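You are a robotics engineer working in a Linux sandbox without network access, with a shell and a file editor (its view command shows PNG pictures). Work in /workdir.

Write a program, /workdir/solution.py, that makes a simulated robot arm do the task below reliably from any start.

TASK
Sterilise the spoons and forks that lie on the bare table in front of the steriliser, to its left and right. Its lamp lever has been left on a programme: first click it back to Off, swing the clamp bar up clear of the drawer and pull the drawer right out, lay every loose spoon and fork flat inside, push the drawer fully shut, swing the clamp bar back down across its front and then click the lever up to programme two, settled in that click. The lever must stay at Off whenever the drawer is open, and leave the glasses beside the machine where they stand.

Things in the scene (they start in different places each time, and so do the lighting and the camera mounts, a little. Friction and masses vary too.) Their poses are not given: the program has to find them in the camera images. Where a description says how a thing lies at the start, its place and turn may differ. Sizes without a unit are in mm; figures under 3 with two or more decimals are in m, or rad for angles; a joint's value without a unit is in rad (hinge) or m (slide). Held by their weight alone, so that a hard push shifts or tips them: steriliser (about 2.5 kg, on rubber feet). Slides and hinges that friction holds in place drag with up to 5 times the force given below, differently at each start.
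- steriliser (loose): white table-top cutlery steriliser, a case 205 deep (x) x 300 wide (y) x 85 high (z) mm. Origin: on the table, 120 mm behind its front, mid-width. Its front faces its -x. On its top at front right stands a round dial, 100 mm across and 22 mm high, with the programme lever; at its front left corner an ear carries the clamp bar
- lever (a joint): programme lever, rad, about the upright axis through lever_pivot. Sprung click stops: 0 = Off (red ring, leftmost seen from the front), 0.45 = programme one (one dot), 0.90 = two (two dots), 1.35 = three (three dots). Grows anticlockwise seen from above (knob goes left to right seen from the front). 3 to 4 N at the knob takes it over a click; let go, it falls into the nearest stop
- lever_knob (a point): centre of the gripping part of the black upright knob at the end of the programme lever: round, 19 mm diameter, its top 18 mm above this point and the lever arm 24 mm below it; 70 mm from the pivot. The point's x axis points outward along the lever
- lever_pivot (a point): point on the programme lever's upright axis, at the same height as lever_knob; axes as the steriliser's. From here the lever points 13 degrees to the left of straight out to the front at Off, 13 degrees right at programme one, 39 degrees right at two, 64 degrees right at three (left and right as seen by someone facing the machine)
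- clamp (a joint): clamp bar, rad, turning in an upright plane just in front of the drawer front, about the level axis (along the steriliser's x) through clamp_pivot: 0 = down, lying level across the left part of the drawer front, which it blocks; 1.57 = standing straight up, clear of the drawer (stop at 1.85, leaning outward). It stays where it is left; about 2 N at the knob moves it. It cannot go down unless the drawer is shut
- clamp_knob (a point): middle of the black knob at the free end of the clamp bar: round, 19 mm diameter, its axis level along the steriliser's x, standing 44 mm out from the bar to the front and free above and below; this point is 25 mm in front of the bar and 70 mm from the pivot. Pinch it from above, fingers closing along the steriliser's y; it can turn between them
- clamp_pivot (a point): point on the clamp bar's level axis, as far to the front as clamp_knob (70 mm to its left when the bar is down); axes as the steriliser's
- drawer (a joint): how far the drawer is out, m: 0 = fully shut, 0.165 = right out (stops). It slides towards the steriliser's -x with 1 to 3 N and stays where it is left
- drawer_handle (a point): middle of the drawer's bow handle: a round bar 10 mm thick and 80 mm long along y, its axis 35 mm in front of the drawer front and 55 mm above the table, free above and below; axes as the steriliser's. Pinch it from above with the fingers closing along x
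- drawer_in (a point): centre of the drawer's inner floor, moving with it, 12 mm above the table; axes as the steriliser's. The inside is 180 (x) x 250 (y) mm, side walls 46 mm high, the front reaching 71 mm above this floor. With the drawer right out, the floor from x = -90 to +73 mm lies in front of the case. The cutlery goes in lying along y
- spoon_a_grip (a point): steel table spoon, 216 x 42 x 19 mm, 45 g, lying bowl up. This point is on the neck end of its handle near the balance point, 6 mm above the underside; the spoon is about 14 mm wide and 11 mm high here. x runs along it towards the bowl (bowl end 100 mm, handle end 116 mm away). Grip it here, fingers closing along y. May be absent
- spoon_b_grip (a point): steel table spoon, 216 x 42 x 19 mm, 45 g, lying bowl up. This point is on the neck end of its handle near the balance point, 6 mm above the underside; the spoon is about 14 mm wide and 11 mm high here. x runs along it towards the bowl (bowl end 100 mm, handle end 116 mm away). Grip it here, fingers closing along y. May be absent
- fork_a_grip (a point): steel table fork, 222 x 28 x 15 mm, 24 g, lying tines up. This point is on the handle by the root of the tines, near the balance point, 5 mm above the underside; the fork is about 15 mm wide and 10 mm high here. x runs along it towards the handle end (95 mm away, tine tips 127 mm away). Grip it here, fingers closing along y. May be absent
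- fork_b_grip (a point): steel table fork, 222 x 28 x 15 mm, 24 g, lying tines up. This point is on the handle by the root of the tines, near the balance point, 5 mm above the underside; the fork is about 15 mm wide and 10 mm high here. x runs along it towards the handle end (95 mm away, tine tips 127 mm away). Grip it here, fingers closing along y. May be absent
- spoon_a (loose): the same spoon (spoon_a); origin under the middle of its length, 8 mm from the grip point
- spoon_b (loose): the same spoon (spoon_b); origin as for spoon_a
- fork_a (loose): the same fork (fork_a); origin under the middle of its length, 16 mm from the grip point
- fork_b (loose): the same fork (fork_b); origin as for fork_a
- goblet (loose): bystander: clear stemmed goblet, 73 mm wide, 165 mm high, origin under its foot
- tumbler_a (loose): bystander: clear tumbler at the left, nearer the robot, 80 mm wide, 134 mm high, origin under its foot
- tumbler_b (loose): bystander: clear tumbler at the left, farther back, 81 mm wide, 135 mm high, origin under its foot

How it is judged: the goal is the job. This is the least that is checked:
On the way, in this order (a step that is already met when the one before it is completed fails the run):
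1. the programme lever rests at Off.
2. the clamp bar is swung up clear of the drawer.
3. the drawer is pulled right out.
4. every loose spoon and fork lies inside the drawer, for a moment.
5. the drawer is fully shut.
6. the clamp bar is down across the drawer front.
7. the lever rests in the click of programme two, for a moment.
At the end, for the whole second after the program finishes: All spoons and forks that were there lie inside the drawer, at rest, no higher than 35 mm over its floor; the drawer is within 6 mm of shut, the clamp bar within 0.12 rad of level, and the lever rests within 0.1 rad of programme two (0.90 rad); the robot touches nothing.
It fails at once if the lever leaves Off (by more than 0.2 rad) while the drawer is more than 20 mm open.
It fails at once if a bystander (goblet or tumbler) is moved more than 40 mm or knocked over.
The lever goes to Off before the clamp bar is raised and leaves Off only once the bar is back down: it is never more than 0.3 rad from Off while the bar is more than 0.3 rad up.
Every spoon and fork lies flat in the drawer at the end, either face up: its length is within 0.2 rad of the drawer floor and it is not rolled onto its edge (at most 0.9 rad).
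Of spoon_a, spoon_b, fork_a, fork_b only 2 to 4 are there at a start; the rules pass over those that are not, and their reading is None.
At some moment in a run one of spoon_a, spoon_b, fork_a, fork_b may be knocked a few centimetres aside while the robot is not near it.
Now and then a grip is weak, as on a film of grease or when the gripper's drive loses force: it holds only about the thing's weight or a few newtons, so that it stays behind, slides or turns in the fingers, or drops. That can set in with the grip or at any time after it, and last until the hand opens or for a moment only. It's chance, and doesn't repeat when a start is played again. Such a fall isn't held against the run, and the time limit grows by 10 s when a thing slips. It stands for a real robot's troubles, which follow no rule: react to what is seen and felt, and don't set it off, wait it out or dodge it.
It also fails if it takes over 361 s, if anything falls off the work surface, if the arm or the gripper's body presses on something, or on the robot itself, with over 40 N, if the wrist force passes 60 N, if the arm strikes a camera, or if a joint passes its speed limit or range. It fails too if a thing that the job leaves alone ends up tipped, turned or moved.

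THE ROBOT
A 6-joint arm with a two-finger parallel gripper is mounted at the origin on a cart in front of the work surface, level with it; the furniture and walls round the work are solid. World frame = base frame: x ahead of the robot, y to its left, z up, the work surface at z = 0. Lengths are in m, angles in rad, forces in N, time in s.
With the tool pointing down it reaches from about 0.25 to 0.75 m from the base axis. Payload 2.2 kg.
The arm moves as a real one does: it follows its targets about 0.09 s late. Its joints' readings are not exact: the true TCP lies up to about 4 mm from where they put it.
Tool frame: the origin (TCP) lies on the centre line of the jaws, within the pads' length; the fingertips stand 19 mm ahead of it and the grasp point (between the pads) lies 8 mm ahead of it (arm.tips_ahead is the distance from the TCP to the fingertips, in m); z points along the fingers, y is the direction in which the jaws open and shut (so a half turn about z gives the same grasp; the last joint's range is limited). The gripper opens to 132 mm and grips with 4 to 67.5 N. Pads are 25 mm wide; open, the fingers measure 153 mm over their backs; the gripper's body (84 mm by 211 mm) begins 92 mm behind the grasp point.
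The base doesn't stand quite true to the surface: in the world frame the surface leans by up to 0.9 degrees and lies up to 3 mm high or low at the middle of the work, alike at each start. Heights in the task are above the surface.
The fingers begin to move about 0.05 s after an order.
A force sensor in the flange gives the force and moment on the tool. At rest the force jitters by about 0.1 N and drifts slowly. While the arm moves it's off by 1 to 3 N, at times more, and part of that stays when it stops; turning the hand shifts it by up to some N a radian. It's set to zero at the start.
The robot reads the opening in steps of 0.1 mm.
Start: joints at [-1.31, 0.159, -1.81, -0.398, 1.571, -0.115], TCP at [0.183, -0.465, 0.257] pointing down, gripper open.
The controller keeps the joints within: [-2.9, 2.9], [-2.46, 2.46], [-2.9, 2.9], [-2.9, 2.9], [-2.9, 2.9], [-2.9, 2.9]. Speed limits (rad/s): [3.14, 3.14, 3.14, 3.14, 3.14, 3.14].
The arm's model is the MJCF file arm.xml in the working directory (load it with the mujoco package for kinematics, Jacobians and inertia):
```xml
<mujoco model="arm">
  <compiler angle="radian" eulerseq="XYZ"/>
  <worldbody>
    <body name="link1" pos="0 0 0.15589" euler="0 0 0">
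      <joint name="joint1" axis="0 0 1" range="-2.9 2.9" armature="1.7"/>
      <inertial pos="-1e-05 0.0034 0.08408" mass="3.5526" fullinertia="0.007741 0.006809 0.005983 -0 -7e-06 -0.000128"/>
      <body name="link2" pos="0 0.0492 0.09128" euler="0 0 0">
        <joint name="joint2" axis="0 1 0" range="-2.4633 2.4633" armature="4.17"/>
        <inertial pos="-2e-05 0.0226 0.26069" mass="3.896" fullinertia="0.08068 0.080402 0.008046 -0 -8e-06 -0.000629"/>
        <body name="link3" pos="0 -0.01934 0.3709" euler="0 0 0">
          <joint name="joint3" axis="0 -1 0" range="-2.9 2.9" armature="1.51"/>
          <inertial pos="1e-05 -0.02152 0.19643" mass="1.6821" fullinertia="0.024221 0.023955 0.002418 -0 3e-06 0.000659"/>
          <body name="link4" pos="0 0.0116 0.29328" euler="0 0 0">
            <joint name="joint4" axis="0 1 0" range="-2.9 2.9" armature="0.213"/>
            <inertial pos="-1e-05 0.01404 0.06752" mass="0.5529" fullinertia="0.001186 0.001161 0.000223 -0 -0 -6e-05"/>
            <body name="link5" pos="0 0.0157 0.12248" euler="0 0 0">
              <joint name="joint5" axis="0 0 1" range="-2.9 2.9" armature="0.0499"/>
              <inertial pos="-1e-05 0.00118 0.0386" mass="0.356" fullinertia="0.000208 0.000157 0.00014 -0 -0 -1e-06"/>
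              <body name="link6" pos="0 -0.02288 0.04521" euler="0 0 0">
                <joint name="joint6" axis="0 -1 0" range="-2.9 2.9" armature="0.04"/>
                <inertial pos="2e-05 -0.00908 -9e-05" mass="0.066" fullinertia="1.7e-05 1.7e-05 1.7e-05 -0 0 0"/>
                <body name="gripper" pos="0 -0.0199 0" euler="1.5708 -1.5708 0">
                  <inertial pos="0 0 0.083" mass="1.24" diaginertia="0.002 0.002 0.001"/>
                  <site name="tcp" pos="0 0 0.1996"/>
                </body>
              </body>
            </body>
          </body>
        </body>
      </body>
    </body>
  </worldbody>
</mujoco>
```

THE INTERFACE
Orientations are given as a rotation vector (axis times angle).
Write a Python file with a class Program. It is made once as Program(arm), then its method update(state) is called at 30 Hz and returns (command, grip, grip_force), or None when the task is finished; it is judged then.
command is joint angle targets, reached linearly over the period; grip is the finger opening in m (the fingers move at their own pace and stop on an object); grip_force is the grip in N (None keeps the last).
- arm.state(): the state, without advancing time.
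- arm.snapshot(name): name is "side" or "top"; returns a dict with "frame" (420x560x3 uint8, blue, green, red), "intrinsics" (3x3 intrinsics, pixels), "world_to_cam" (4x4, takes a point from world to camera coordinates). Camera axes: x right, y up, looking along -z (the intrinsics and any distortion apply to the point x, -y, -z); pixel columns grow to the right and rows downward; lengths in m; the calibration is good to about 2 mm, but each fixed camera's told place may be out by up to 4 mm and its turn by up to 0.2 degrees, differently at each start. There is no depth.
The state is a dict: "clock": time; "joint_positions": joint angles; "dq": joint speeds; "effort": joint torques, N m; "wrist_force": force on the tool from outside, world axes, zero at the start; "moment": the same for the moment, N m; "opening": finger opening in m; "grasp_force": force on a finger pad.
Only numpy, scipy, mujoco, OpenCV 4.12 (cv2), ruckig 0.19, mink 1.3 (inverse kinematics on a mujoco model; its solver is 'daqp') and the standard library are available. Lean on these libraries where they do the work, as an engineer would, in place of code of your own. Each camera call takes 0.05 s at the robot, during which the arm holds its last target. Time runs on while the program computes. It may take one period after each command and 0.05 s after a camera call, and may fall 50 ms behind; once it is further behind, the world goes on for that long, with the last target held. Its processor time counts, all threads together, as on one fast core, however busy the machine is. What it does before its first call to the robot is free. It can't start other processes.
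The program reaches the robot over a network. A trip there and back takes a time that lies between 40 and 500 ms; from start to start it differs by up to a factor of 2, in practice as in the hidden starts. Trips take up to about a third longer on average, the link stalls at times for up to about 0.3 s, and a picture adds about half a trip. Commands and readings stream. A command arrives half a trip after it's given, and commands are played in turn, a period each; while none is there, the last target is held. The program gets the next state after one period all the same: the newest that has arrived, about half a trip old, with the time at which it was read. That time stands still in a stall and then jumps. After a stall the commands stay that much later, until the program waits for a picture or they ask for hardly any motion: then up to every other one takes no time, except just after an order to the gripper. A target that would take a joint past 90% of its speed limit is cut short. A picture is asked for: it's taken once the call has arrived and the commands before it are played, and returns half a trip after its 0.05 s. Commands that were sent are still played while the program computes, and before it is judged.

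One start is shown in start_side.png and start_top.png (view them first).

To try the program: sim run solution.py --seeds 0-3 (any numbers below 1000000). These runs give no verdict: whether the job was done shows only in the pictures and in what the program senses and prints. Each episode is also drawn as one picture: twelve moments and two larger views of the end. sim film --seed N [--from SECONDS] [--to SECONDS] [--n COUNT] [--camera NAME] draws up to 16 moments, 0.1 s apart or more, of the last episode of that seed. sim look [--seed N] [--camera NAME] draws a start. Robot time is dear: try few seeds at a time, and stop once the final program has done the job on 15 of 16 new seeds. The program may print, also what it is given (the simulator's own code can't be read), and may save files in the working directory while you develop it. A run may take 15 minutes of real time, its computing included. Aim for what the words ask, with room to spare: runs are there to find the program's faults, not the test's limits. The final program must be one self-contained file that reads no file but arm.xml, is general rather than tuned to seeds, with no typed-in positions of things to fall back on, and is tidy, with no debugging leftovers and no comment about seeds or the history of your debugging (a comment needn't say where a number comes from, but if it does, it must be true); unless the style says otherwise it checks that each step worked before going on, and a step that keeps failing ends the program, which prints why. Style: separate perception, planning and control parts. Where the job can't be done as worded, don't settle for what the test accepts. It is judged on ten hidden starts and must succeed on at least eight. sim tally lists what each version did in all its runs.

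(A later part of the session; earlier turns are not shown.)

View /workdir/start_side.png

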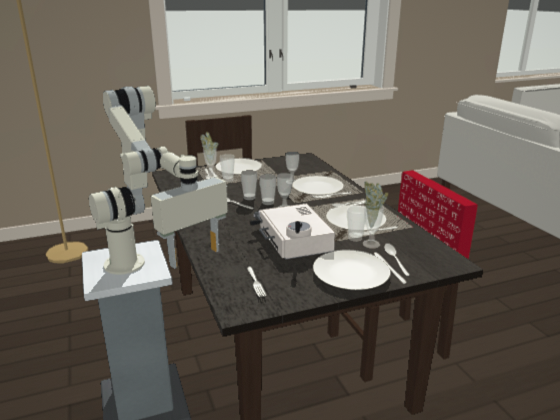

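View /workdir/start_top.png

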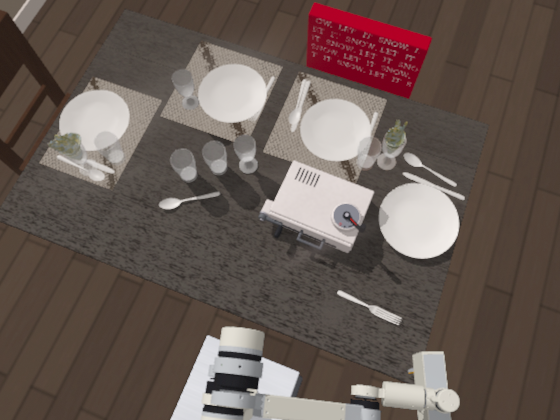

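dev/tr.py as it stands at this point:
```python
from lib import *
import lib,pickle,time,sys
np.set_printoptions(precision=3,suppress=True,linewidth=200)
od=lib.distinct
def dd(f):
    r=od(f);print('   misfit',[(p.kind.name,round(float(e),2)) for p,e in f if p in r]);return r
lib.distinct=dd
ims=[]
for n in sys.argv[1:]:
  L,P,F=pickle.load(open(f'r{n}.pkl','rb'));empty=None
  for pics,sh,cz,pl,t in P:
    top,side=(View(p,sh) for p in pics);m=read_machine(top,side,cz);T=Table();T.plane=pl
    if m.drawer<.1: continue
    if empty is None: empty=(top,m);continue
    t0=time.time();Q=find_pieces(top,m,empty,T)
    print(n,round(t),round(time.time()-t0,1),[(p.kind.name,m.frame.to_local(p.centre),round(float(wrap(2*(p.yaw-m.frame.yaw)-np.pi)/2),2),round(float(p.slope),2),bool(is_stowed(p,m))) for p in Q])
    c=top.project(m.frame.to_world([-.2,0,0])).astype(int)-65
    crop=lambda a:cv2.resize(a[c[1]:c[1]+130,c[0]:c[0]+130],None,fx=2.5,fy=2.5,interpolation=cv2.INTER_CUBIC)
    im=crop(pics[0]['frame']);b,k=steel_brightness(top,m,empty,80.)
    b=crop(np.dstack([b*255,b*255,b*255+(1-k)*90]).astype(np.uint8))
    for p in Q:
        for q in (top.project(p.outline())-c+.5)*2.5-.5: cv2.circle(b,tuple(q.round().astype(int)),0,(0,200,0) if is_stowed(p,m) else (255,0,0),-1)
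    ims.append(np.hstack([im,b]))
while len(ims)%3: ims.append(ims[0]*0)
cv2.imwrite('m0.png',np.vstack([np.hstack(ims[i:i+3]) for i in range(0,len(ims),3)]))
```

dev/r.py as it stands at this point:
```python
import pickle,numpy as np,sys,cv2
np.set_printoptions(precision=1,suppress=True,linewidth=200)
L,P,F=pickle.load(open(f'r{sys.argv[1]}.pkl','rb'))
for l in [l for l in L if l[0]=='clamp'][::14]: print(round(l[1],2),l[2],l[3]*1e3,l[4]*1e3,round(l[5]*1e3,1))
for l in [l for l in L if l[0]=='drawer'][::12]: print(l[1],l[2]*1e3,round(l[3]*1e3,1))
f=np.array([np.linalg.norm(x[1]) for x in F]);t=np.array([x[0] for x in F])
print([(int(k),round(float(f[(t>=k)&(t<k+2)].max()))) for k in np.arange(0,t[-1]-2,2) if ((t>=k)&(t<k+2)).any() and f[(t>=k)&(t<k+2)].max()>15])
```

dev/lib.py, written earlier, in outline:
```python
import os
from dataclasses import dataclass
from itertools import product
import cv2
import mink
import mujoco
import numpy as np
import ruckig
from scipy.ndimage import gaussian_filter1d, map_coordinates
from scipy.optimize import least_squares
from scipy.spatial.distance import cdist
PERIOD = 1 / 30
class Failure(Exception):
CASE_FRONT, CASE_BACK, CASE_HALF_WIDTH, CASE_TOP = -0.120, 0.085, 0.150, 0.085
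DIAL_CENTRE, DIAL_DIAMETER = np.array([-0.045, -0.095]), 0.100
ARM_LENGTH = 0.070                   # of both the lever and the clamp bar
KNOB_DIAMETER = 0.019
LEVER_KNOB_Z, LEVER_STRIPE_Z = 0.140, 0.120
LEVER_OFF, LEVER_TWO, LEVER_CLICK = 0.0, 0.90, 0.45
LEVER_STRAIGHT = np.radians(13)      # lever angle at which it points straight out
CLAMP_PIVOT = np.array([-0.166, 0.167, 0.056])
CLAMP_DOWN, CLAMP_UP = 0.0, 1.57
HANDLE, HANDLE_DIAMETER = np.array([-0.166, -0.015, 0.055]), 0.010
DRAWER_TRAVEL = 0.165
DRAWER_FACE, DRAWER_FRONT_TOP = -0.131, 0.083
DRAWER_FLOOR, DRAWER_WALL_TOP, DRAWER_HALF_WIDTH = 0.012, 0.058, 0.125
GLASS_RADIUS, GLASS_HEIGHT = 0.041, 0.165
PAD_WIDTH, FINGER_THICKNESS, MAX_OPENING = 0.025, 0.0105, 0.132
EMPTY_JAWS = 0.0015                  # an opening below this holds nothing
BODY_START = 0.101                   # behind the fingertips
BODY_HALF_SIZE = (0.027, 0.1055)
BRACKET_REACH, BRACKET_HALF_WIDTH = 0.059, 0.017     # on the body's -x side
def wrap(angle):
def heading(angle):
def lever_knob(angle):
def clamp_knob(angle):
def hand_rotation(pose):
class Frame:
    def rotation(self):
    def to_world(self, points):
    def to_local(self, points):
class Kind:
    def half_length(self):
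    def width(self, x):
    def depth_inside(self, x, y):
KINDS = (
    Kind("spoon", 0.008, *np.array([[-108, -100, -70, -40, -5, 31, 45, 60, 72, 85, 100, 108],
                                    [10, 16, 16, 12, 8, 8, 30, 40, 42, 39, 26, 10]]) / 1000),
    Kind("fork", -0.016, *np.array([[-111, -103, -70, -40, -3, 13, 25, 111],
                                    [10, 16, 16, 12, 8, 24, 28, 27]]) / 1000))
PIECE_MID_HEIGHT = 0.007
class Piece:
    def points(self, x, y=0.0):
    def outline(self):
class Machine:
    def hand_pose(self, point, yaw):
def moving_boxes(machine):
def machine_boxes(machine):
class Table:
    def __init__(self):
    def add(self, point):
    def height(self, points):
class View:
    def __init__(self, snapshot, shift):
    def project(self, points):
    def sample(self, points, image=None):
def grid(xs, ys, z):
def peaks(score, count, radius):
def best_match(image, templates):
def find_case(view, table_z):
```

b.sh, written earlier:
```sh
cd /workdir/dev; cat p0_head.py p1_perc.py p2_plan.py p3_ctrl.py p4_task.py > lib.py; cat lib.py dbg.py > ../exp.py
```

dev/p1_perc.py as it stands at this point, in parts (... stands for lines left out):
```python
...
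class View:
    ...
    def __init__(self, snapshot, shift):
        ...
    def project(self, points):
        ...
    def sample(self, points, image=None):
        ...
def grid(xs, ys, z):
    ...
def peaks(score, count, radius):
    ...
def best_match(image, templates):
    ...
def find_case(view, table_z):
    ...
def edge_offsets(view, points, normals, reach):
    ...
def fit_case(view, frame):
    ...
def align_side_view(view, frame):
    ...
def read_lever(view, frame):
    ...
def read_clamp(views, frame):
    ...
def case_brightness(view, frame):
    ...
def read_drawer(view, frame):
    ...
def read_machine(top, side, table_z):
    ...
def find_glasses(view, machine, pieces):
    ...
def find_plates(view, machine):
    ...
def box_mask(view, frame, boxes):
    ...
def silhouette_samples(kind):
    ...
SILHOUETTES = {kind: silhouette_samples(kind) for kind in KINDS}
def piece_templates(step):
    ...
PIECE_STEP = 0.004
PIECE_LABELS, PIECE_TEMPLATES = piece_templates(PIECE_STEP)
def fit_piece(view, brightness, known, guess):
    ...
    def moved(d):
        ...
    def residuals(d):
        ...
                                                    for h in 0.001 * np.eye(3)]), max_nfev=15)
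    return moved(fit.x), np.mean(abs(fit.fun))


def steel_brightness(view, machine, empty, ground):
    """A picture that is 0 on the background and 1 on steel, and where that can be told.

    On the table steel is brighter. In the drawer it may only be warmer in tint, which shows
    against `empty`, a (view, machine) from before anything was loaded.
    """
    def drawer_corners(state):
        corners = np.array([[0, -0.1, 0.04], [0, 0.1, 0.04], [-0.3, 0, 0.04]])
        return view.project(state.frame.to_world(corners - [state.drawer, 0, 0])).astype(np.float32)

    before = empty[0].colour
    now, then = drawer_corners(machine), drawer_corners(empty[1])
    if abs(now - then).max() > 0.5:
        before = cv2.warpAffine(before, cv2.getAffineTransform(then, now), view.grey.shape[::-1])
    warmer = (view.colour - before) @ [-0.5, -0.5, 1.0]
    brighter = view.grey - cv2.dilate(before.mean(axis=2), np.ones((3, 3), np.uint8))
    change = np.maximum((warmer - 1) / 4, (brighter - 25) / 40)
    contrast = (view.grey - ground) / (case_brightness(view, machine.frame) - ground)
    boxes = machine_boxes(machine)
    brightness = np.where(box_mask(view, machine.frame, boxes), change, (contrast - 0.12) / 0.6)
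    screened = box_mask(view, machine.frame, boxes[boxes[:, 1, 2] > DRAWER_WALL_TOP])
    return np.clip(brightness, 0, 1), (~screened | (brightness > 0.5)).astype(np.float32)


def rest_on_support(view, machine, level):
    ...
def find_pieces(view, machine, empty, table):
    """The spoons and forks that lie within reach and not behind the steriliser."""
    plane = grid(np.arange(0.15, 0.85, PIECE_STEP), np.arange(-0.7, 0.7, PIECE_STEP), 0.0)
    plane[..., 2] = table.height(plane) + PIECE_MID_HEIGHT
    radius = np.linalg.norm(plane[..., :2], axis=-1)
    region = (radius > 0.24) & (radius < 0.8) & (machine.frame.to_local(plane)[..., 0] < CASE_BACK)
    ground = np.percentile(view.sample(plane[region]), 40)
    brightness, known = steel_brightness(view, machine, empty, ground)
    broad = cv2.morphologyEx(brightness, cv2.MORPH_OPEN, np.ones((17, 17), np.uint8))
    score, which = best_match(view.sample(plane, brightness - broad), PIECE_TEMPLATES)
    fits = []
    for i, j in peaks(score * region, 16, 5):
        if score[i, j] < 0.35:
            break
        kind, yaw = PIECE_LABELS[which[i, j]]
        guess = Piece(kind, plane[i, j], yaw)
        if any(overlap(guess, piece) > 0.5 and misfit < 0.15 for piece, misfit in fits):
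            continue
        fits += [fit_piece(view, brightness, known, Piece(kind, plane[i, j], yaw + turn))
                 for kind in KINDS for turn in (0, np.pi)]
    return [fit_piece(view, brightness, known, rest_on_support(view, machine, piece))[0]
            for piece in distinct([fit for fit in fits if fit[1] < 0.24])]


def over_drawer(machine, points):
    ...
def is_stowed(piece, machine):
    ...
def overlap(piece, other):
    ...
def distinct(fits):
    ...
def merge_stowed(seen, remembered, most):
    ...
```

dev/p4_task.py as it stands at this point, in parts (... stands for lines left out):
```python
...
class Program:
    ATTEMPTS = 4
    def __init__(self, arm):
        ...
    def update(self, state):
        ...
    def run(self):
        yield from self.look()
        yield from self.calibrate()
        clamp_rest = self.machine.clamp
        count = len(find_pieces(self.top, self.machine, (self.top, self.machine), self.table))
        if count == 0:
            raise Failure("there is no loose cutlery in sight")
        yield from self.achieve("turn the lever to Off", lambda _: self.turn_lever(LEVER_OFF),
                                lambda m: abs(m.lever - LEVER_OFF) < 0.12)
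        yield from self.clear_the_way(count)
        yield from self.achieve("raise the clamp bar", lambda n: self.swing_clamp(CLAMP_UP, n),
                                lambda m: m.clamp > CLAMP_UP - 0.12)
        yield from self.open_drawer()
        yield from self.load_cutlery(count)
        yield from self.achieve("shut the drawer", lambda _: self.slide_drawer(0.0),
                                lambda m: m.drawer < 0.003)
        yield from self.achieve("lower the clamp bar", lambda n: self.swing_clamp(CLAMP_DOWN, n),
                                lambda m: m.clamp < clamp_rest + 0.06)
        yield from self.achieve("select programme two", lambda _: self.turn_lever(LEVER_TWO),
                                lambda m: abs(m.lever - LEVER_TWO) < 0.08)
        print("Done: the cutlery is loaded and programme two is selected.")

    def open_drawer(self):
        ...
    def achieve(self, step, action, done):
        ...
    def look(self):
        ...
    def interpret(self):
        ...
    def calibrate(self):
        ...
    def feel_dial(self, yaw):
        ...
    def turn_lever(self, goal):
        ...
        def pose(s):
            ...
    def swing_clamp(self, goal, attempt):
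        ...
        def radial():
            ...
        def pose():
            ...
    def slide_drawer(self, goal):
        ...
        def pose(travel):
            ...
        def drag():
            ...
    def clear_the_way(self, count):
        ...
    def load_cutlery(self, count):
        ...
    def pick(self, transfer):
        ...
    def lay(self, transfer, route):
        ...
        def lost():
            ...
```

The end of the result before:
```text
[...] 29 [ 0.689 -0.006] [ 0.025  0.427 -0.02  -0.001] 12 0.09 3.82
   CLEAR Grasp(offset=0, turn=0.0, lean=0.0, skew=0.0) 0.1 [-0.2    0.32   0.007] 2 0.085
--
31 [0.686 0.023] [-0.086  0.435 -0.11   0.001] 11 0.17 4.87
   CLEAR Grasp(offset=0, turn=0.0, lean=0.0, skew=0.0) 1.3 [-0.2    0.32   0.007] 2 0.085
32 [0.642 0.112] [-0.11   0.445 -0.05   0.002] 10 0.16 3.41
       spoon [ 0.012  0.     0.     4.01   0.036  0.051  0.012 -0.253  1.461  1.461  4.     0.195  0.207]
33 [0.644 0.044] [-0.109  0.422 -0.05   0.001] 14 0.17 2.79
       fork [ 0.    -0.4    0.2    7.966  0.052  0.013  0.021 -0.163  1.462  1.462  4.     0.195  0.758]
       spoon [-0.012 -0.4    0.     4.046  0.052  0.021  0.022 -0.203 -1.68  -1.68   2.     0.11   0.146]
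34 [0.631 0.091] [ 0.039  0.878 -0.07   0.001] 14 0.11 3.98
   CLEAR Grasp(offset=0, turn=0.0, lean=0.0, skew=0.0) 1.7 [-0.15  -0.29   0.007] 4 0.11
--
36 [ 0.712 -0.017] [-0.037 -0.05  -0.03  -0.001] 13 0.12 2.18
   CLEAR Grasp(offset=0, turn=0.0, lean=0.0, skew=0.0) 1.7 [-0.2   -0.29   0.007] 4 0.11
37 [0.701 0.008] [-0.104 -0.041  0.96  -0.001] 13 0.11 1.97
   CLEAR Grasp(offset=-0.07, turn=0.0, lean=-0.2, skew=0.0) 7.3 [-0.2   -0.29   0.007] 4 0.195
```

```bash
cd /workdir; sim run exp.py --seeds 20; sim run exp.py --seeds 33;  sim run exp.py --seeds 8; cd dev; python tr.py 2 3 4 >/dev/null
```

View /workdir/dev/m0.png

```text
seed 20: ran (156.53 s, 3.73 s of it while the program computed)
  peaks (forces smoothed over 0.04 s; joint_speed as a share of its limit): {'wrist_N': 23.21, 'joint_speed': 0.56}
  printed:
    t=0.3 [ 0.684  -0.0232  0.    ] [-0.0736  0.8854 -0.01    0.0005] [0. 0.]
    t=8.2 [ 0.6851 -0.0229 -0.0026] [-0.074   0.8888 -0.01    0.0005] [0. 0.]
    t=15.1 [ 0.6859 -0.019  -0.0026] [-0.0739  0.8886 -0.01    0.0005] [0.0008 0.0039]
    t=22.6 [ 0.6845 -0.0187 -0.0026] [-0.0741  0.8898 -0.01    0.0005] [-0.0007  0.0041]
    t=32.7 [ 0.6837 -0.0206 -0.0026] [-0.0732 -0.0278 -0.03    0.001 ] [-0.0007  0.0041]
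    t=52.3 [ 0.6834 -0.0139 -0.0026] [-0.105  -0.0325  1.5     0.001 ] [-0.0007  0.0041]
    t=67.8 [ 0.6834 -0.0139 -0.0026] [-0.1048 -0.0323  1.5     0.1655] [-0.0007  0.0041]
      laid 0 [] loose [('spoon', array([-0.2755, -0.4442,  0.007 ]), 0.0), ('spoon', array([-0.1567, -0.3235,  0.007 ]), 0.0)]
    spoon Grasp(offset=0, turn=0.0, lean=0.0, skew=0.0) 0.3 0.036 [-0.1635  0.      0.019 ] 2 0.11 False
     contact 0.0009009292379187975 -0.002567552704074453
     held 0.006848 [ 0.0001 -0.0001  0.0001  0.0002 -0.0001]
     floor 0.011129265582715094 0.009432447295925548 0.006848 [ 0.0011  0.0003 -0.0041  0.0007 -0.    ]
    t=89.1 [ 0.6834 -0.0139 -0.0026] [-0.1044 -0.0337  1.5     0.1655] [-0.0007  0.0041]
      laid 1 [('spoon', array([-0.1637, -0.0002,  0.0195]), -0.0)] loose [('spoon', array([-0.1575, -0.3232,  0.0094]), 0.0)]
    spoon Grasp(offset=0, turn=0.0, lean=0.0, skew=0.0) 0.5 0.036 [-0.2435  0.      0.019 ] 2 0.11 False
     contact -2.269203081133042e-05 -0.0001876296838715522
     held 0.006741 [-0.0003  0.0001 -0.0002 -0.0002  0.0005]
     floor 0.011251638944580058 0.009432447295925548 0.006741 [ 0.001  -0.0001 -0.0041  0.0001 -0.0001]
    t=110.8 [ 0.6834 -0.0139 -0.0026] [-0.1048 -0.0328  1.5     0.1655] [-0.0007  0.0041]
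      laid 2 [('spoon', array([-0.2438,  0.0008,  0.0195]), 0.02), ('spoon', array([-0.1637, -0.0003,  0.0194]), -0.0)] loose []
    t=126.9 [ 0.6854 -0.014  -0.0026] [-0.1055 -0.0325  1.5     0.001 ] [-0.0007  0.0041]
    t=144.9 [ 0.6854 -0.0146 -0.0026] [-0.1018 -0.0351 -0.03    0.0005] [-0.0007  0.0041]
    t=154.6 [ 0.6854 -0.0146 -0.0026] [-0.102   0.8847 -0.03    0.0005] [-0.0007  0.0041]
    Done: the cutlery is loaded and programme two is selected.
    saved 2
seed 20 drawn, picture: /workdir/pics/film_43_20.png
1 run
seed 33: ran (187.79 s, 5.39 s of it while the program computed)
  peaks (forces smoothed over 0.04 s; joint_speed as a share of its limit): {'wrist_N': 19.36, 'joint_speed': 0.57}
  printed:
    t=0.3 [0.6442 0.0436 0.    ] [-0.1088  0.4228 -0.05    0.001 ] [0. 0.]
    t=8.1 [ 0.6453  0.0441 -0.0026] [-0.1089  0.433  -0.05    0.0015] [0. 0.]
    t=15.1 [ 0.6446  0.0433 -0.0026] [-0.1089  0.4326 -0.05    0.0015] [-0.0007 -0.0008]
    t=22.4 [ 0.643   0.0446 -0.0026] [-0.1088  0.432  -0.05    0.0015] [-0.0022  0.0005]
    t=31.2 [ 0.643   0.0447 -0.0026] [-0.1088 -0.002  -0.05    0.0015] [-0.0022  0.0005]
    t=52.4 [ 0.6432  0.0465 -0.0026] [-0.1203 -0.0014  1.57    0.0015] [-0.0022  0.0005]
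    t=67.7 [ 0.6432  0.0466 -0.0026] [-0.1203  0.0001  1.57    0.1645] [-0.0022  0.0005]
      laid 0 [] loose [('fork', array([-0.0903, -0.3636,  0.007 ]), 0.0), ('fork', array([-0.126,  0.332,  0.007]), 0.0), ('spoon', array([-0.3332,  0.2487,  0.007 ]), 0.0)]
    fork Grasp(offset=0, turn=0.0, lean=0.2, skew=-0.4) 7.7 0.052 [-0.1625  0.      0.019 ] 4 0.195 False
     contact -0.0004857390122443468 -0.00012342650327572735
     held 0.007169 [-0.0005  0.0004 -0.0014  0.0008  0.0003]
     floor 0.012196883633165276 0.011876573496724274 0.007169 [ 0.0006 -0.     -0.0041  0.0004 -0.0002]
    t=92.9 [ 0.6432  0.0466 -0.0026] [-0.1207  0.001   1.57    0.164 ] [-0.0022  0.0005]
      laid 1 [('fork', array([-0.1642,  0.0045,  0.019 ]), 0.05)] loose [('fork', array([-0.0903, -0.3636,  0.0074]), 0.0), ('spoon', array([-0.3333,  0.2487,  0.0067]), 0.0)]
    fork Grasp(offset=0, turn=0.0, lean=0.0, skew=0.0) 0.5 0.036 [-0.242 -0.     0.019] 4 0.11 False
     contact 8.316536548387543e-05 -0.0022500018334300426
     held 0.0072759999999999995 [-0.0003  0.0001 -0.0002 -0.0003 -0.0005]
     floor 0.01132104549894104 0.009393206861786008 0.0072759999999999995 [ 0.0012  0.0002 -0.0042  0.0001  0.001 ]
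    t=117.2 [ 0.6432  0.0467 -0.0026] [-0.1207  0.003   1.57    0.164 ] [-0.0022  0.0005]
      laid 2 [('fork', array([-0.1644,  0.0043,  0.02  ]), 0.05), ('fork', array([-0.2423,  0.0001,  0.0202]), 0.01)] loose [('spoon', array([-0.3334,  0.2484,  0.0075]), 0.0)]
    spoon Grasp(offset=0, turn=0.0, lean=0.0, skew=0.0) 2.5 0.036 [-0.1981  0.      0.019 ] 2 0.15 False
     contact -0.0015309322224482287 -0.002103959944195542
     held 0.006527 [-0.      0.0001  0.0001  0.0002 -0.0001]
     floor 0.011264610746501445 0.009393206861786008 0.006527 [ 0.0012  0.     -0.0041 -0.      0.0006]
    t=141.1 [ 0.6432  0.0466 -0.0026] [-0.1205  0.0043  1.57    0.164 ] [-0.0022  0.0005]
      laid 3 [('spoon', array([-0.1983,  0.0062,  0.0203]), 0.0), ('fork', array([-0.1644,  0.0042,  0.0201]), 0.05), ('fork', array([-0.2424,  0.0001,  0.0206]), 0.01)] loose []
    t=157.0 [ 0.6441  0.0466 -0.0026] [-0.1197 -0.0059  1.57    0.0015] [-0.0022  0.0005]
    t=176.9 [ 0.644   0.0461 -0.0026] [-0.1162 -0.0076 -0.05    0.0015] [-0.0022  0.0005]
    t=186.0 [ 0.644   0.0461 -0.0026] [-0.1165  0.8885 -0.05    0.0015] [-0.0022  0.0005]
    Done: the cutlery is loaded and programme two is selected.
    saved 3
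seed 33 drawn, picture: /workdir/pics/film_44_33.png
1 run
seed 8: ran (157.97 s, 6.15 s of it while the program computed)
  peaks (forces smoothed over 0.04 s; joint_speed as a share of its limit): {'wrist_N': 16.9, 'joint_speed': 0.57}
  printed:
    t=0.3 [ 0.7237 -0.0258  0.    ] [-0.0635  0.432  -0.04    0.    ] [0. 0.]
    t=8.0 [ 0.725  -0.0255 -0.0027] [-0.0645  0.4399 -0.04    0.0005] [0. 0.]
    t=15.0 [ 0.7256 -0.0247 -0.0027] [-0.0646  0.4403 -0.04    0.0005] [0.0006 0.0009]
    t=22.6 [ 0.7247 -0.024  -0.0027] [-0.0643  0.439  -0.04    0.0005] [-0.0003  0.0015]
    t=31.6 [ 0.7244 -0.0247 -0.0027] [-0.064  -0.0275 -0.04    0.0005] [-0.0003  0.0015]
    t=50.7 [ 0.7244 -0.0247 -0.0027] [-0.0634 -0.0279  1.61    0.0005] [-0.0003  0.0015]
    t=65.6 [ 0.7244 -0.0247 -0.0027] [-0.0633 -0.0282  1.61    0.1645] [-0.0003  0.0015]
      laid 0 [] loose [('spoon', array([-0.1916, -0.344 ,  0.007 ]), 0.0), ('fork', array([-0.1972,  0.5126,  0.007 ]), 0.0)]
    fork Grasp(offset=0, turn=3.141592653589793, lean=-0.2, skew=0.0) 2.1 0.036 [-0.1625  0.      0.019 ] 4 0.195 False
     contact -0.0012779922612150899 -0.00022881550719883745
     held 0.008881 [ 0.0006 -0.     -0.0012 -0.0001 -0.0011]
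     floor 0.012238803033951497 0.011771184492801165 0.007169 [ 0.0006 -0.0001 -0.0041 -0.     -0.0003]
    t=91.9 [ 0.7244 -0.0247 -0.0027] [-0.0633 -0.0281  1.61    0.1645] [-0.0003  0.0015]
      laid 1 [] loose [('spoon', array([-0.1917, -0.3439,  0.0076]), 0.0)]
    spoon Grasp(offset=0, turn=0.0, lean=0.0, skew=0.0) 0.5 0.036 [-0.2425  0.      0.019 ] 2 0.085 False
     contact 0.0001835690733265581 -0.002071422622908362
     held 0.006741 [-0.0003  0.0002 -0.0002  0.      0.0004]
     floor 0.011328714261144082 0.009287817857862899 0.006741 [ 0.001  -0.0001 -0.0041  0.     -0.0003]
    t=112.3 [ 0.7243 -0.0248 -0.0027] [-0.0631 -0.0283  1.61    0.164 ] [-0.0003  0.0015]
      laid 2 [] loose []
    t=129.1 [ 0.7248 -0.0247 -0.0027] [-0.064  -0.0273  1.6     0.0005] [-0.0003  0.0015]
    t=147.3 [ 0.7248 -0.0248 -0.0027] [-0.0636 -0.0283 -0.04    0.0005] [-0.0003  0.0015]
    t=156.3 [ 0.7248 -0.0248 -0.0027] [-0.0637  0.8981 -0.04    0.0005] [-0.0003  0.0015]
    Done: the cutlery is loaded and programme two is selected.
    saved 4
seed 8 drawn, picture: /workdir/pics/film_45_8.png
1 run
```

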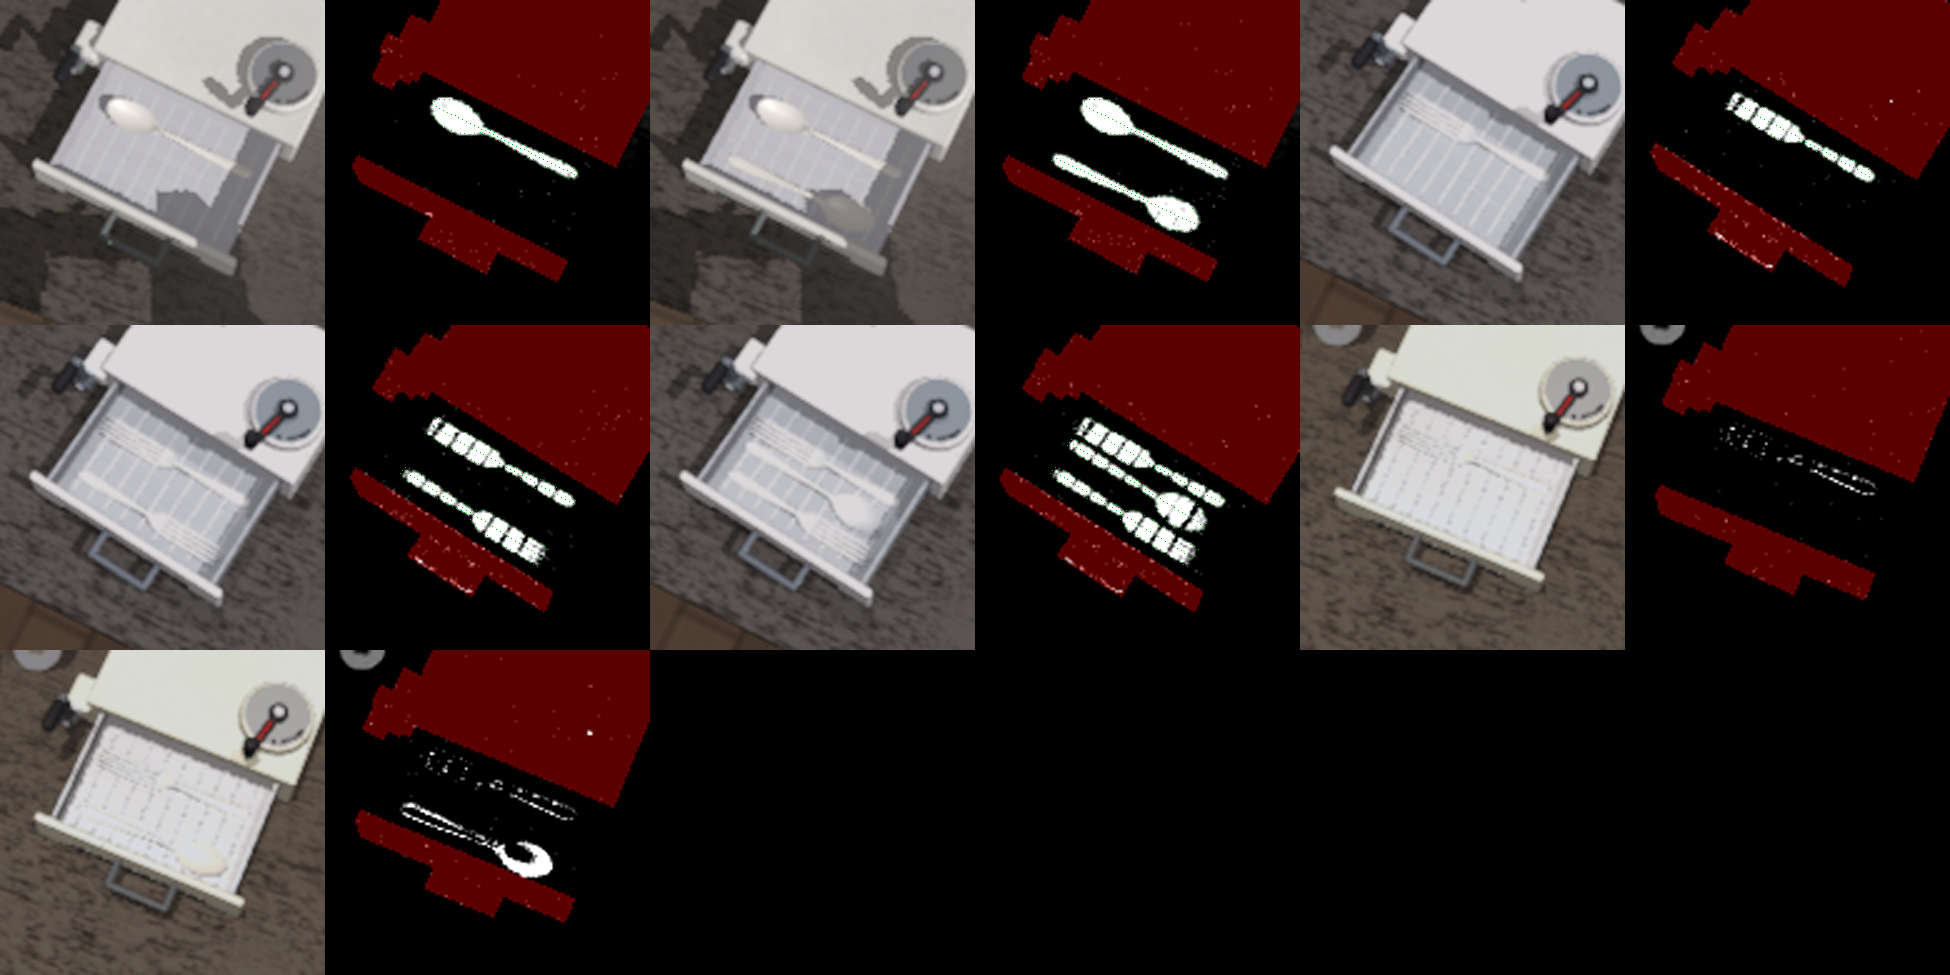

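```bash
cd /workdir/dev; python r.py 2 | head -42; python r.py 2 | tail -1;  python - <<'E'
import pickle,numpy as np,cv2
rows=[]
for n,a,b,c in ((4,6,8,(155,255)),(3,6,9,(170,235))):
    L,P,F=pickle.load(open(f'r{n}.pkl','rb'))
    A,B=(P[i][0][0]['frame'][c[0]:c[0]+130,c[1]:c[1]+130].astype(np.float32) for i in (a,b))
    print(A[70:80,50:60].mean((0,1)),A[20:25,70:75].mean((0,1)))
    w=lambda I:I[...,2]-(I[...,0]+I[...,1])/2
    g=lambda d,s:np.dstack([np.clip(80+d*s,0,255)]*3)
    rows.append(np.hstack([cv2.resize(x.astype(np.uint8),None,fx=3.5,fy=3.5,interpolation=cv2.INTER_NEAREST) for x in (B,g((B-A).mean(2),12),g(w(B)-w(A),14),np.clip(128+(B-A)*15,0,255))]))
cv2.imwrite('m0.png',np.vstack(rows))
E
```

View /workdir/dev/m0.png

```text
0.0 [ 1.4 -0.4 -0.7] [0. 0.] [-166.3   97.1   28.8] 17.9
0.1 [ 3.   1.2 -7.6] [ 0.4 -0.1] [-166.8   96.9   31.9] 17.9
0.2 [-2.5 -2.  -7.6] [ 0.5 -0.1] [-166.4   97.6   40. ] 17.9
0.3 [-1.9 -0.9 -8. ] [ 0.1 -0.3] [-166.    99.1   47.8] 17.8
0.4 [-1.8 -2.2 -8.6] [-0.3 -0.6] [-165.9  101.2   55.5] 18.0
0.5 [ 1.2 -1.9 -8. ] [-0.4 -0.9] [-166.  104.   63.] 18.1
0.6 [ 0.3 -4.5 -7. ] [-0.2 -1. ] [-165.9  107.7   70. ] 18.5
0.7 [ 2.1 -5.4 -6.7] [-0. -1.] [-165.9  111.5   76.6] 18.6
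0.8 [ 2.1 -5.4 -6.4] [ 0.3 -1.1] [-165.8  116.2   82.7] 18.7
0.9 [ 1.1 -4.8 -5.6] [ 0.7 -1.2] [-165.7  121.2   88.2] 18.7
1.0 [ 0.9 -4.9 -6.3] [ 0.8 -1.6] [-165.5  126.5   93.1] 18.6
1.1 [ 1.5 -5.6 -4. ] [ 1. -2.] [-164.2  132.5   98.7] 19.4
1.2 [ 2.1 -5.8 -3.3] [ 1.3 -2.1] [-163.9  138.4  102.5] 19.5
1.3 [ 1.3 -6.6 -2.8] [ 1.6 -2.3] [-163.6  144.9  106. ] 19.5
1.4 [ 1.2 -6.7 -2. ] [ 1.8 -2.4] [-163.2  151.3  108.8] 19.5
1.5 [ 1.3 -7.1 -2.6] [ 2.1 -2.6] [-162.8  158.   111.3] 19.5
1.6 [ 2.3 -5.7 -4.8] [ 2.5 -3.2] [-162.7  164.5  113.6] 19.5
1.46 [-2.2 -2.2  3.3] [-0.2  0.3] [-165.9  161.4  105.5] 18.6
1.36 [2.4 6.1 3. ] [-0.1  0.6] [-166.4  159.   104.9] 20.2
1.26 [0.9 6.7 4.5] [0.2 0.9] [-166.4  151.7  104.7] 20.2
1.16 [-0.3  6.6  4.8] [0.2 1.2] [-166.4  145.   103.8] 20.2
1.06 [-0.5  5.6  4.4] [0.2 1.3] [-166.4  138.1  102.1] 20.2
0.96 [0.6 5.8 2.9] [0.1 1.4] [-166.5  131.8   99.9] 20.2
0.86 [-1.9  8.5  1.4] [0.1 0.8] [-166.7  127.    97.9] 18.6
0.76 [-5.6  3.2  7.7] [-0.6  0.5] [-166.4  121.7   93.5] 18.7
0.66 [-2.3  5.6  6.9] [-1.5  0.8] [-166.5  116.7   88.1] 18.7
0.56 [-1.7  4.3  6.3] [-1.8  0.7] [-166.6  112.    82. ] 18.7
0.46 [-0.7  2.8  7.8] [-2.1  0.8] [-166.7  107.9   75.3] 18.6
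0.36 [-1.6  2.5  7.1] [-2.4  1. ] [-166.7  104.2   68. ] 18.6
0.26 [-0.7  1.5  7.3] [-2.6  1. ] [-166.7  101.2   60.6] 18.6
0.16 [-1.3  0.9  7.6] [-2.8  1. ] [-166.8   98.9   52.7] 18.5
0.06 [-0.5  0.9  7.9] [-2.9  1. ] [-166.8   97.2   43.7] 18.4
-0.04 [-0.2 -0.8  6.8] [-3.  1.] [-166.9   96.6   37.2] 18.1
[-0.3  0.7 -0.2] [-167.1   -0.    41.9] 11.0
[ 5.3  0.3 -5.1] [-168.7   -0.    42.3] 11.0
[ 6.8  1.3 -4.5] [-191.3   -0.    42.4] 11.0
[ 5.6  1.  -4.2] [-213.6   -0.    42.5] 11.0
[ 6.5  1.8 -4. ] [-237.4   -0.    42.6] 11.0
[ 6.9  1.7 -3.3] [-261.1   -0.    42.7] 11.0
[ 5.7  2.8 -3.2] [-282.8   -0.    42.8] 11.0
[ 5.9  3.5 -2.8] [-308.    -0.    42.9] 11.0
[ 4.5  3.6 -3.3] [-323.4    0.    43. ] 11.0
[(8, 20), (20, 15), (22, 15), (74, 25), (96, 24), (132, 16), (140, 19)]
[169.96 169.97 172.75] [206.72 218.   216.4 ]
[212.47 211.3  215.31] [111.88 113.44 119.68]
```

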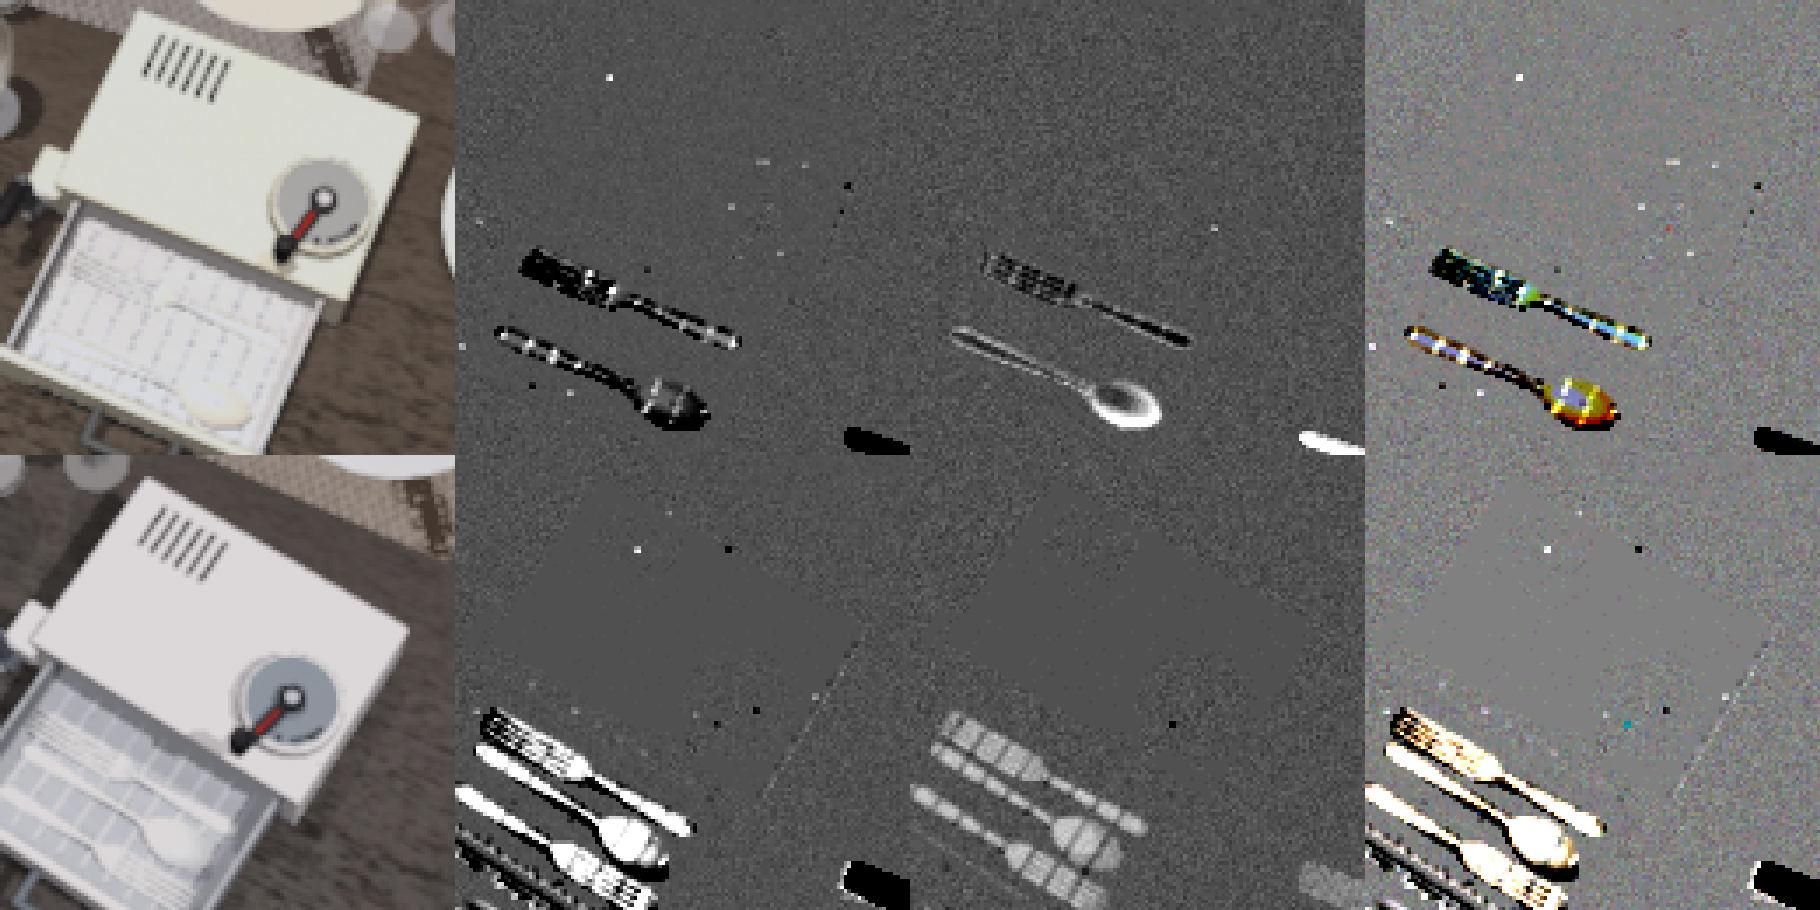

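```bash
cd /workdir/dev; cat > drag.py <<'E'
import pickle,numpy as np,sys
for n in sys.argv[1:]:
    L,P,F=pickle.load(open(f'r{n}.pkl','rb'))
    c=[l for l in L if l[0]=='clamp'];a=np.array([l[1] for l in c]);f=np.array([l[2] for l in c]);up=np.gradient(a)>0
    t=-(f[:,1]*np.sin(a)+f[:,2]*np.cos(a))
    d=np.array([l[1] for l in L if l[0]=='drawer'])
    print(n,'clamp',[round(float(t[up&(a>x)&(a<x+.3)].mean()),1) for x in(.15,.6,1.15)],'drawer',np.median(abs(d[:,0])).round(1),'peak',round(max(np.linalg.norm(x[1]) for x in F)))
E
python drag.py 0 1 2 3 4
python - <<'E'
s=open('p1_perc.py').read()
a=s.index("    warmer = (view.colour");b=s.index("    screened = box_mask")
s=s[:a]+'''    white, boxes = case_brightness(view, machine.frame), machine_boxes(machine)
    difference, plain = view.colour - before, before.mean(axis=2)
    screened = box_mask(view, machine.frame, boxes[boxes[:, 1, 2] > DRAWER_WALL_TOP])
    washed_out = ~screened & (cv2.medianBlur(plain.astype(np.uint8), 7) > 0.97 * white)
    warmer = (difference @ [-0.5, -0.5, 1.0] - 1) / 4
    brighter = (view.grey - cv2.dilate(plain, np.ones((3, 3), np.uint8)) - 25) / 40
    altered = (abs(difference).max(axis=2) - 2 - 0.3 * np.hypot(*np.gradient(plain))) / 3
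    change = np.max([warmer, brighter, altered * washed_out], axis=0)
    shade = np.clip(cv2.medianBlur(view.grey.astype(np.uint8), 21) / ground, 0.55, 1.0)
    contrast = (view.grey / shade - ground) / (white - ground)
    brightness = np.where(box_mask(view, machine.frame, boxes), change, (contrast - 0.12) / 0.6)
'''+s[s.index("    return np.clip(brightness, 0, 1), (~screened"):]
s=s.replace('''    On the table steel is brighter. In the drawer it may only be warmer in tint, which shows
    against `empty`, a (view, machine) from before anything was loaded.
''','''    On the table steel is brighter, in shadow too. In the drawer it may only be warmer in tint,
    or just different, which shows against `empty`: a (view, machine) from before the loading.
''')
open('p1_perc.py','w').write(s)
s=open('p4_task.py').read()
s=s.replace("lambda m: m.clamp > CLAMP_UP - 0.12)","lambda m: m.clamp > CLAMP_UP - 0.15)")
open('p4_task.py','w').write(s)
E
sh b.sh; python tr.py 0 1 2 3 4 | grep misfit;  python tp.py 0 36 | grep -c CLEAR
cat > sh.py <<'E'
from lib import *
import pickle
for i in range(36):
    d=pickle.load(open(f's{i}.pkl','rb'));r=[]
    for k in range(3):
        t=dict(d['top']);top=View(t,np.zeros(3));m=read_machine(top,View(d['side'],np.zeros(3)),0.)
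        if k:
            f=t['frame'].astype(float);M=np.ones(f.shape[:2]);y,x=np.indices(M.shape)
            M[((y+x*.3)//(37*k)%2==0)]=.58
            M[box_mask(top,m.frame,machine_boxes(m))]=1
            t['frame']=(f*M[...,None]).astype(np.uint8);top=View(t,np.zeros(3))
        r.append(len(find_pieces(top,m,(top,m),Table())))
    print(i,r,end='; ',flush=True)
E
python sh.py
```

```text
0 clamp [8.0, 7.6, 6.0] drawer 1.9 peak 29
1 clamp [8.4, 8.0, 6.0] drawer 3.0 peak 25
2 clamp [8.1, 7.9, 6.8] drawer 5.9 peak 25
3 clamp [8.3, 8.0, 6.2] drawer 4.9 peak 21
4 clamp [4.6, 4.4, 2.2] drawer 4.7 peak 18
   misfit [('fork', 0.07), ('spoon', 0.08)]
   misfit [('spoon', 0.08), ('fork', 0.06)]
   misfit [('spoon', 0.11), ('spoon', 0.05), ('fork', 0.1), ('fork', 0.12)]
   misfit [('fork', 0.1), ('fork', 0.12), ('spoon', 0.2)]
   misfit [('fork', 0.06), ('fork', 0.06), ('spoon', 0.2)]
   misfit [('fork', 0.06), ('fork', 0.18), ('spoon', 0.22)]
   misfit [('fork', 0.1), ('fork', 0.18)]
   misfit [('spoon', 0.06), ('spoon', 0.07)]
   misfit [('spoon', 0.05), ('spoon', 0.06)]
   misfit [('spoon', 0.08), ('fork', 0.06), ('fork', 0.1)]
   misfit [('spoon', 0.08), ('fork', 0.11), ('fork', 0.1)]
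   misfit [('fork', 0.11), ('spoon', 0.1), ('fork', 0.1)]
   misfit [('spoon', 0.07), ('fork', 0.16)]
   misfit [('fork', 0.17), ('spoon', 0.24)]
14
0 [2, 3, 2]; 1 [3, 3, 3]; 2 [4, 4, 4]; 3 [3, 3, 3]; 4 [3, 3, 3]; 5 [2, 2, 2]; 6 [2, 2, 2]; 7 [3, 2, 3]; 8 [2, 2, 2]; 9 [4, 4, 4]; 10 [3, 3, 3]; 11 [2, 2, 1]; 12 [3, 2, 3]; 13 [2, 2, 2]; 14 [2, 2, 2]; 15 [4, 4, 4]; 16 [4, 4, 4]; 17 [3, 3, 3]; 18 [4, 4, 4]; 19 [3, 2, 3]; 20 [4, 3, 4]; 21 [2, 2, 2]; 22 [2, 2, 2]; 23 [2, 2, 2]; 24 [2, 2, 2]; 25 [3, 3, 3]; 26 [3, 3, 3]; 27 [3, 3, 3]; 28 [3, 3, 3]; 29 [2, 2, 2]; 30 [2, 2, 2]; 31 [3, 3, 3]; 32 [4, 3, 3]; 33 [3, 3, 3]; 34 [2, 2, 2]; 35 [4, 3, 4];
```

```bash
cd /workdir/dev; python - <<'E'
s=open('p1_perc.py').read()
s=s.replace("    shade = np.clip(cv2.medianBlur(view.grey.astype(np.uint8), 21) / ground, 0.55, 1.0)\n","""    bare = cv2.morphologyEx(cv2.medianBlur(view.grey.astype(np.uint8), 5), cv2.MORPH_OPEN,
                            cv2.getStructuringElement(cv2.MORPH_ELLIPSE, (15, 15)))
    shade = np.clip(1.12 * bare / ground, 0.6, 1.0)
""").replace("view.sample(plane[region]), 40)","view.sample(plane[region]), 55)").replace("(contrast - 0.12) / 0.6","(contrast - 0.15) / 0.5")
open('p1_perc.py','w').write(s)
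E
sh b.sh; python sh.py; python tr.py 0 1 2 3 4 | grep misfit
```

```text
0 [2, 2, 2]; 1 [3, 3, 3]; 2 [4, 4, 4]; 3 [3, 3, 3]; 4 [3, 3, 3]; 5 [2, 2, 2]; 6 [2, 2, 2]; 7 [3, 3, 3]; 8 [2, 2, 2]; 9 [4, 4, 4]; 10 [3, 3, 3]; 11 [2, 3, 2]; 12 [3, 3, 3]; 13 [2, 2, 2]; 14 [2, 2, 2]; 15 [4, 4, 4]; 16 [4, 4, 4]; 17 [3, 3, 3]; 18 [4, 4, 4]; 19 [3, 2, 2]; 20 [4, 4, 4]; 21 [2, 2, 2]; 22 [2, 2, 2]; 23 [2, 2, 2]; 24 [2, 2, 2]; 25 [3, 3, 3]; 26 [3, 3, 3]; 27 [3, 2, 3]; 28 [3, 3, 3]; 29 [2, 2, 2]; 30 [2, 2, 2]; 31 [3, 3, 3]; 32 [4, 4, 4]; 33 [3, 3, 3]; 34 [2, 2, 2]; 35 [4, 4, 4];    misfit [('fork', 0.07), ('spoon', 0.08)]
   misfit [('spoon', 0.08), ('fork', 0.06)]
   misfit [('spoon', 0.06), ('spoon', 0.11), ('fork', 0.11), ('fork', 0.12)]
   misfit [('fork', 0.11), ('fork', 0.12), ('spoon', 0.2)]
   misfit [('fork', 0.06), ('fork', 0.06), ('spoon', 0.2)]
   misfit [('fork', 0.06), ('fork', 0.18), ('spoon', 0.22)]
   misfit [('fork', 0.1), ('fork', 0.18)]
   misfit [('spoon', 0.06), ('spoon', 0.07)]
   misfit [('spoon', 0.05), ('spoon', 0.06)]
   misfit [('spoon', 0.08), ('fork', 0.06), ('fork', 0.1)]
   misfit [('spoon', 0.08), ('fork', 0.11), ('fork', 0.1)]
   misfit [('fork', 0.11), ('spoon', 0.1), ('fork', 0.1)]
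   misfit [('spoon', 0.07), ('fork', 0.16)]
   misfit [('fork', 0.17), ('spoon', 0.24)]
```

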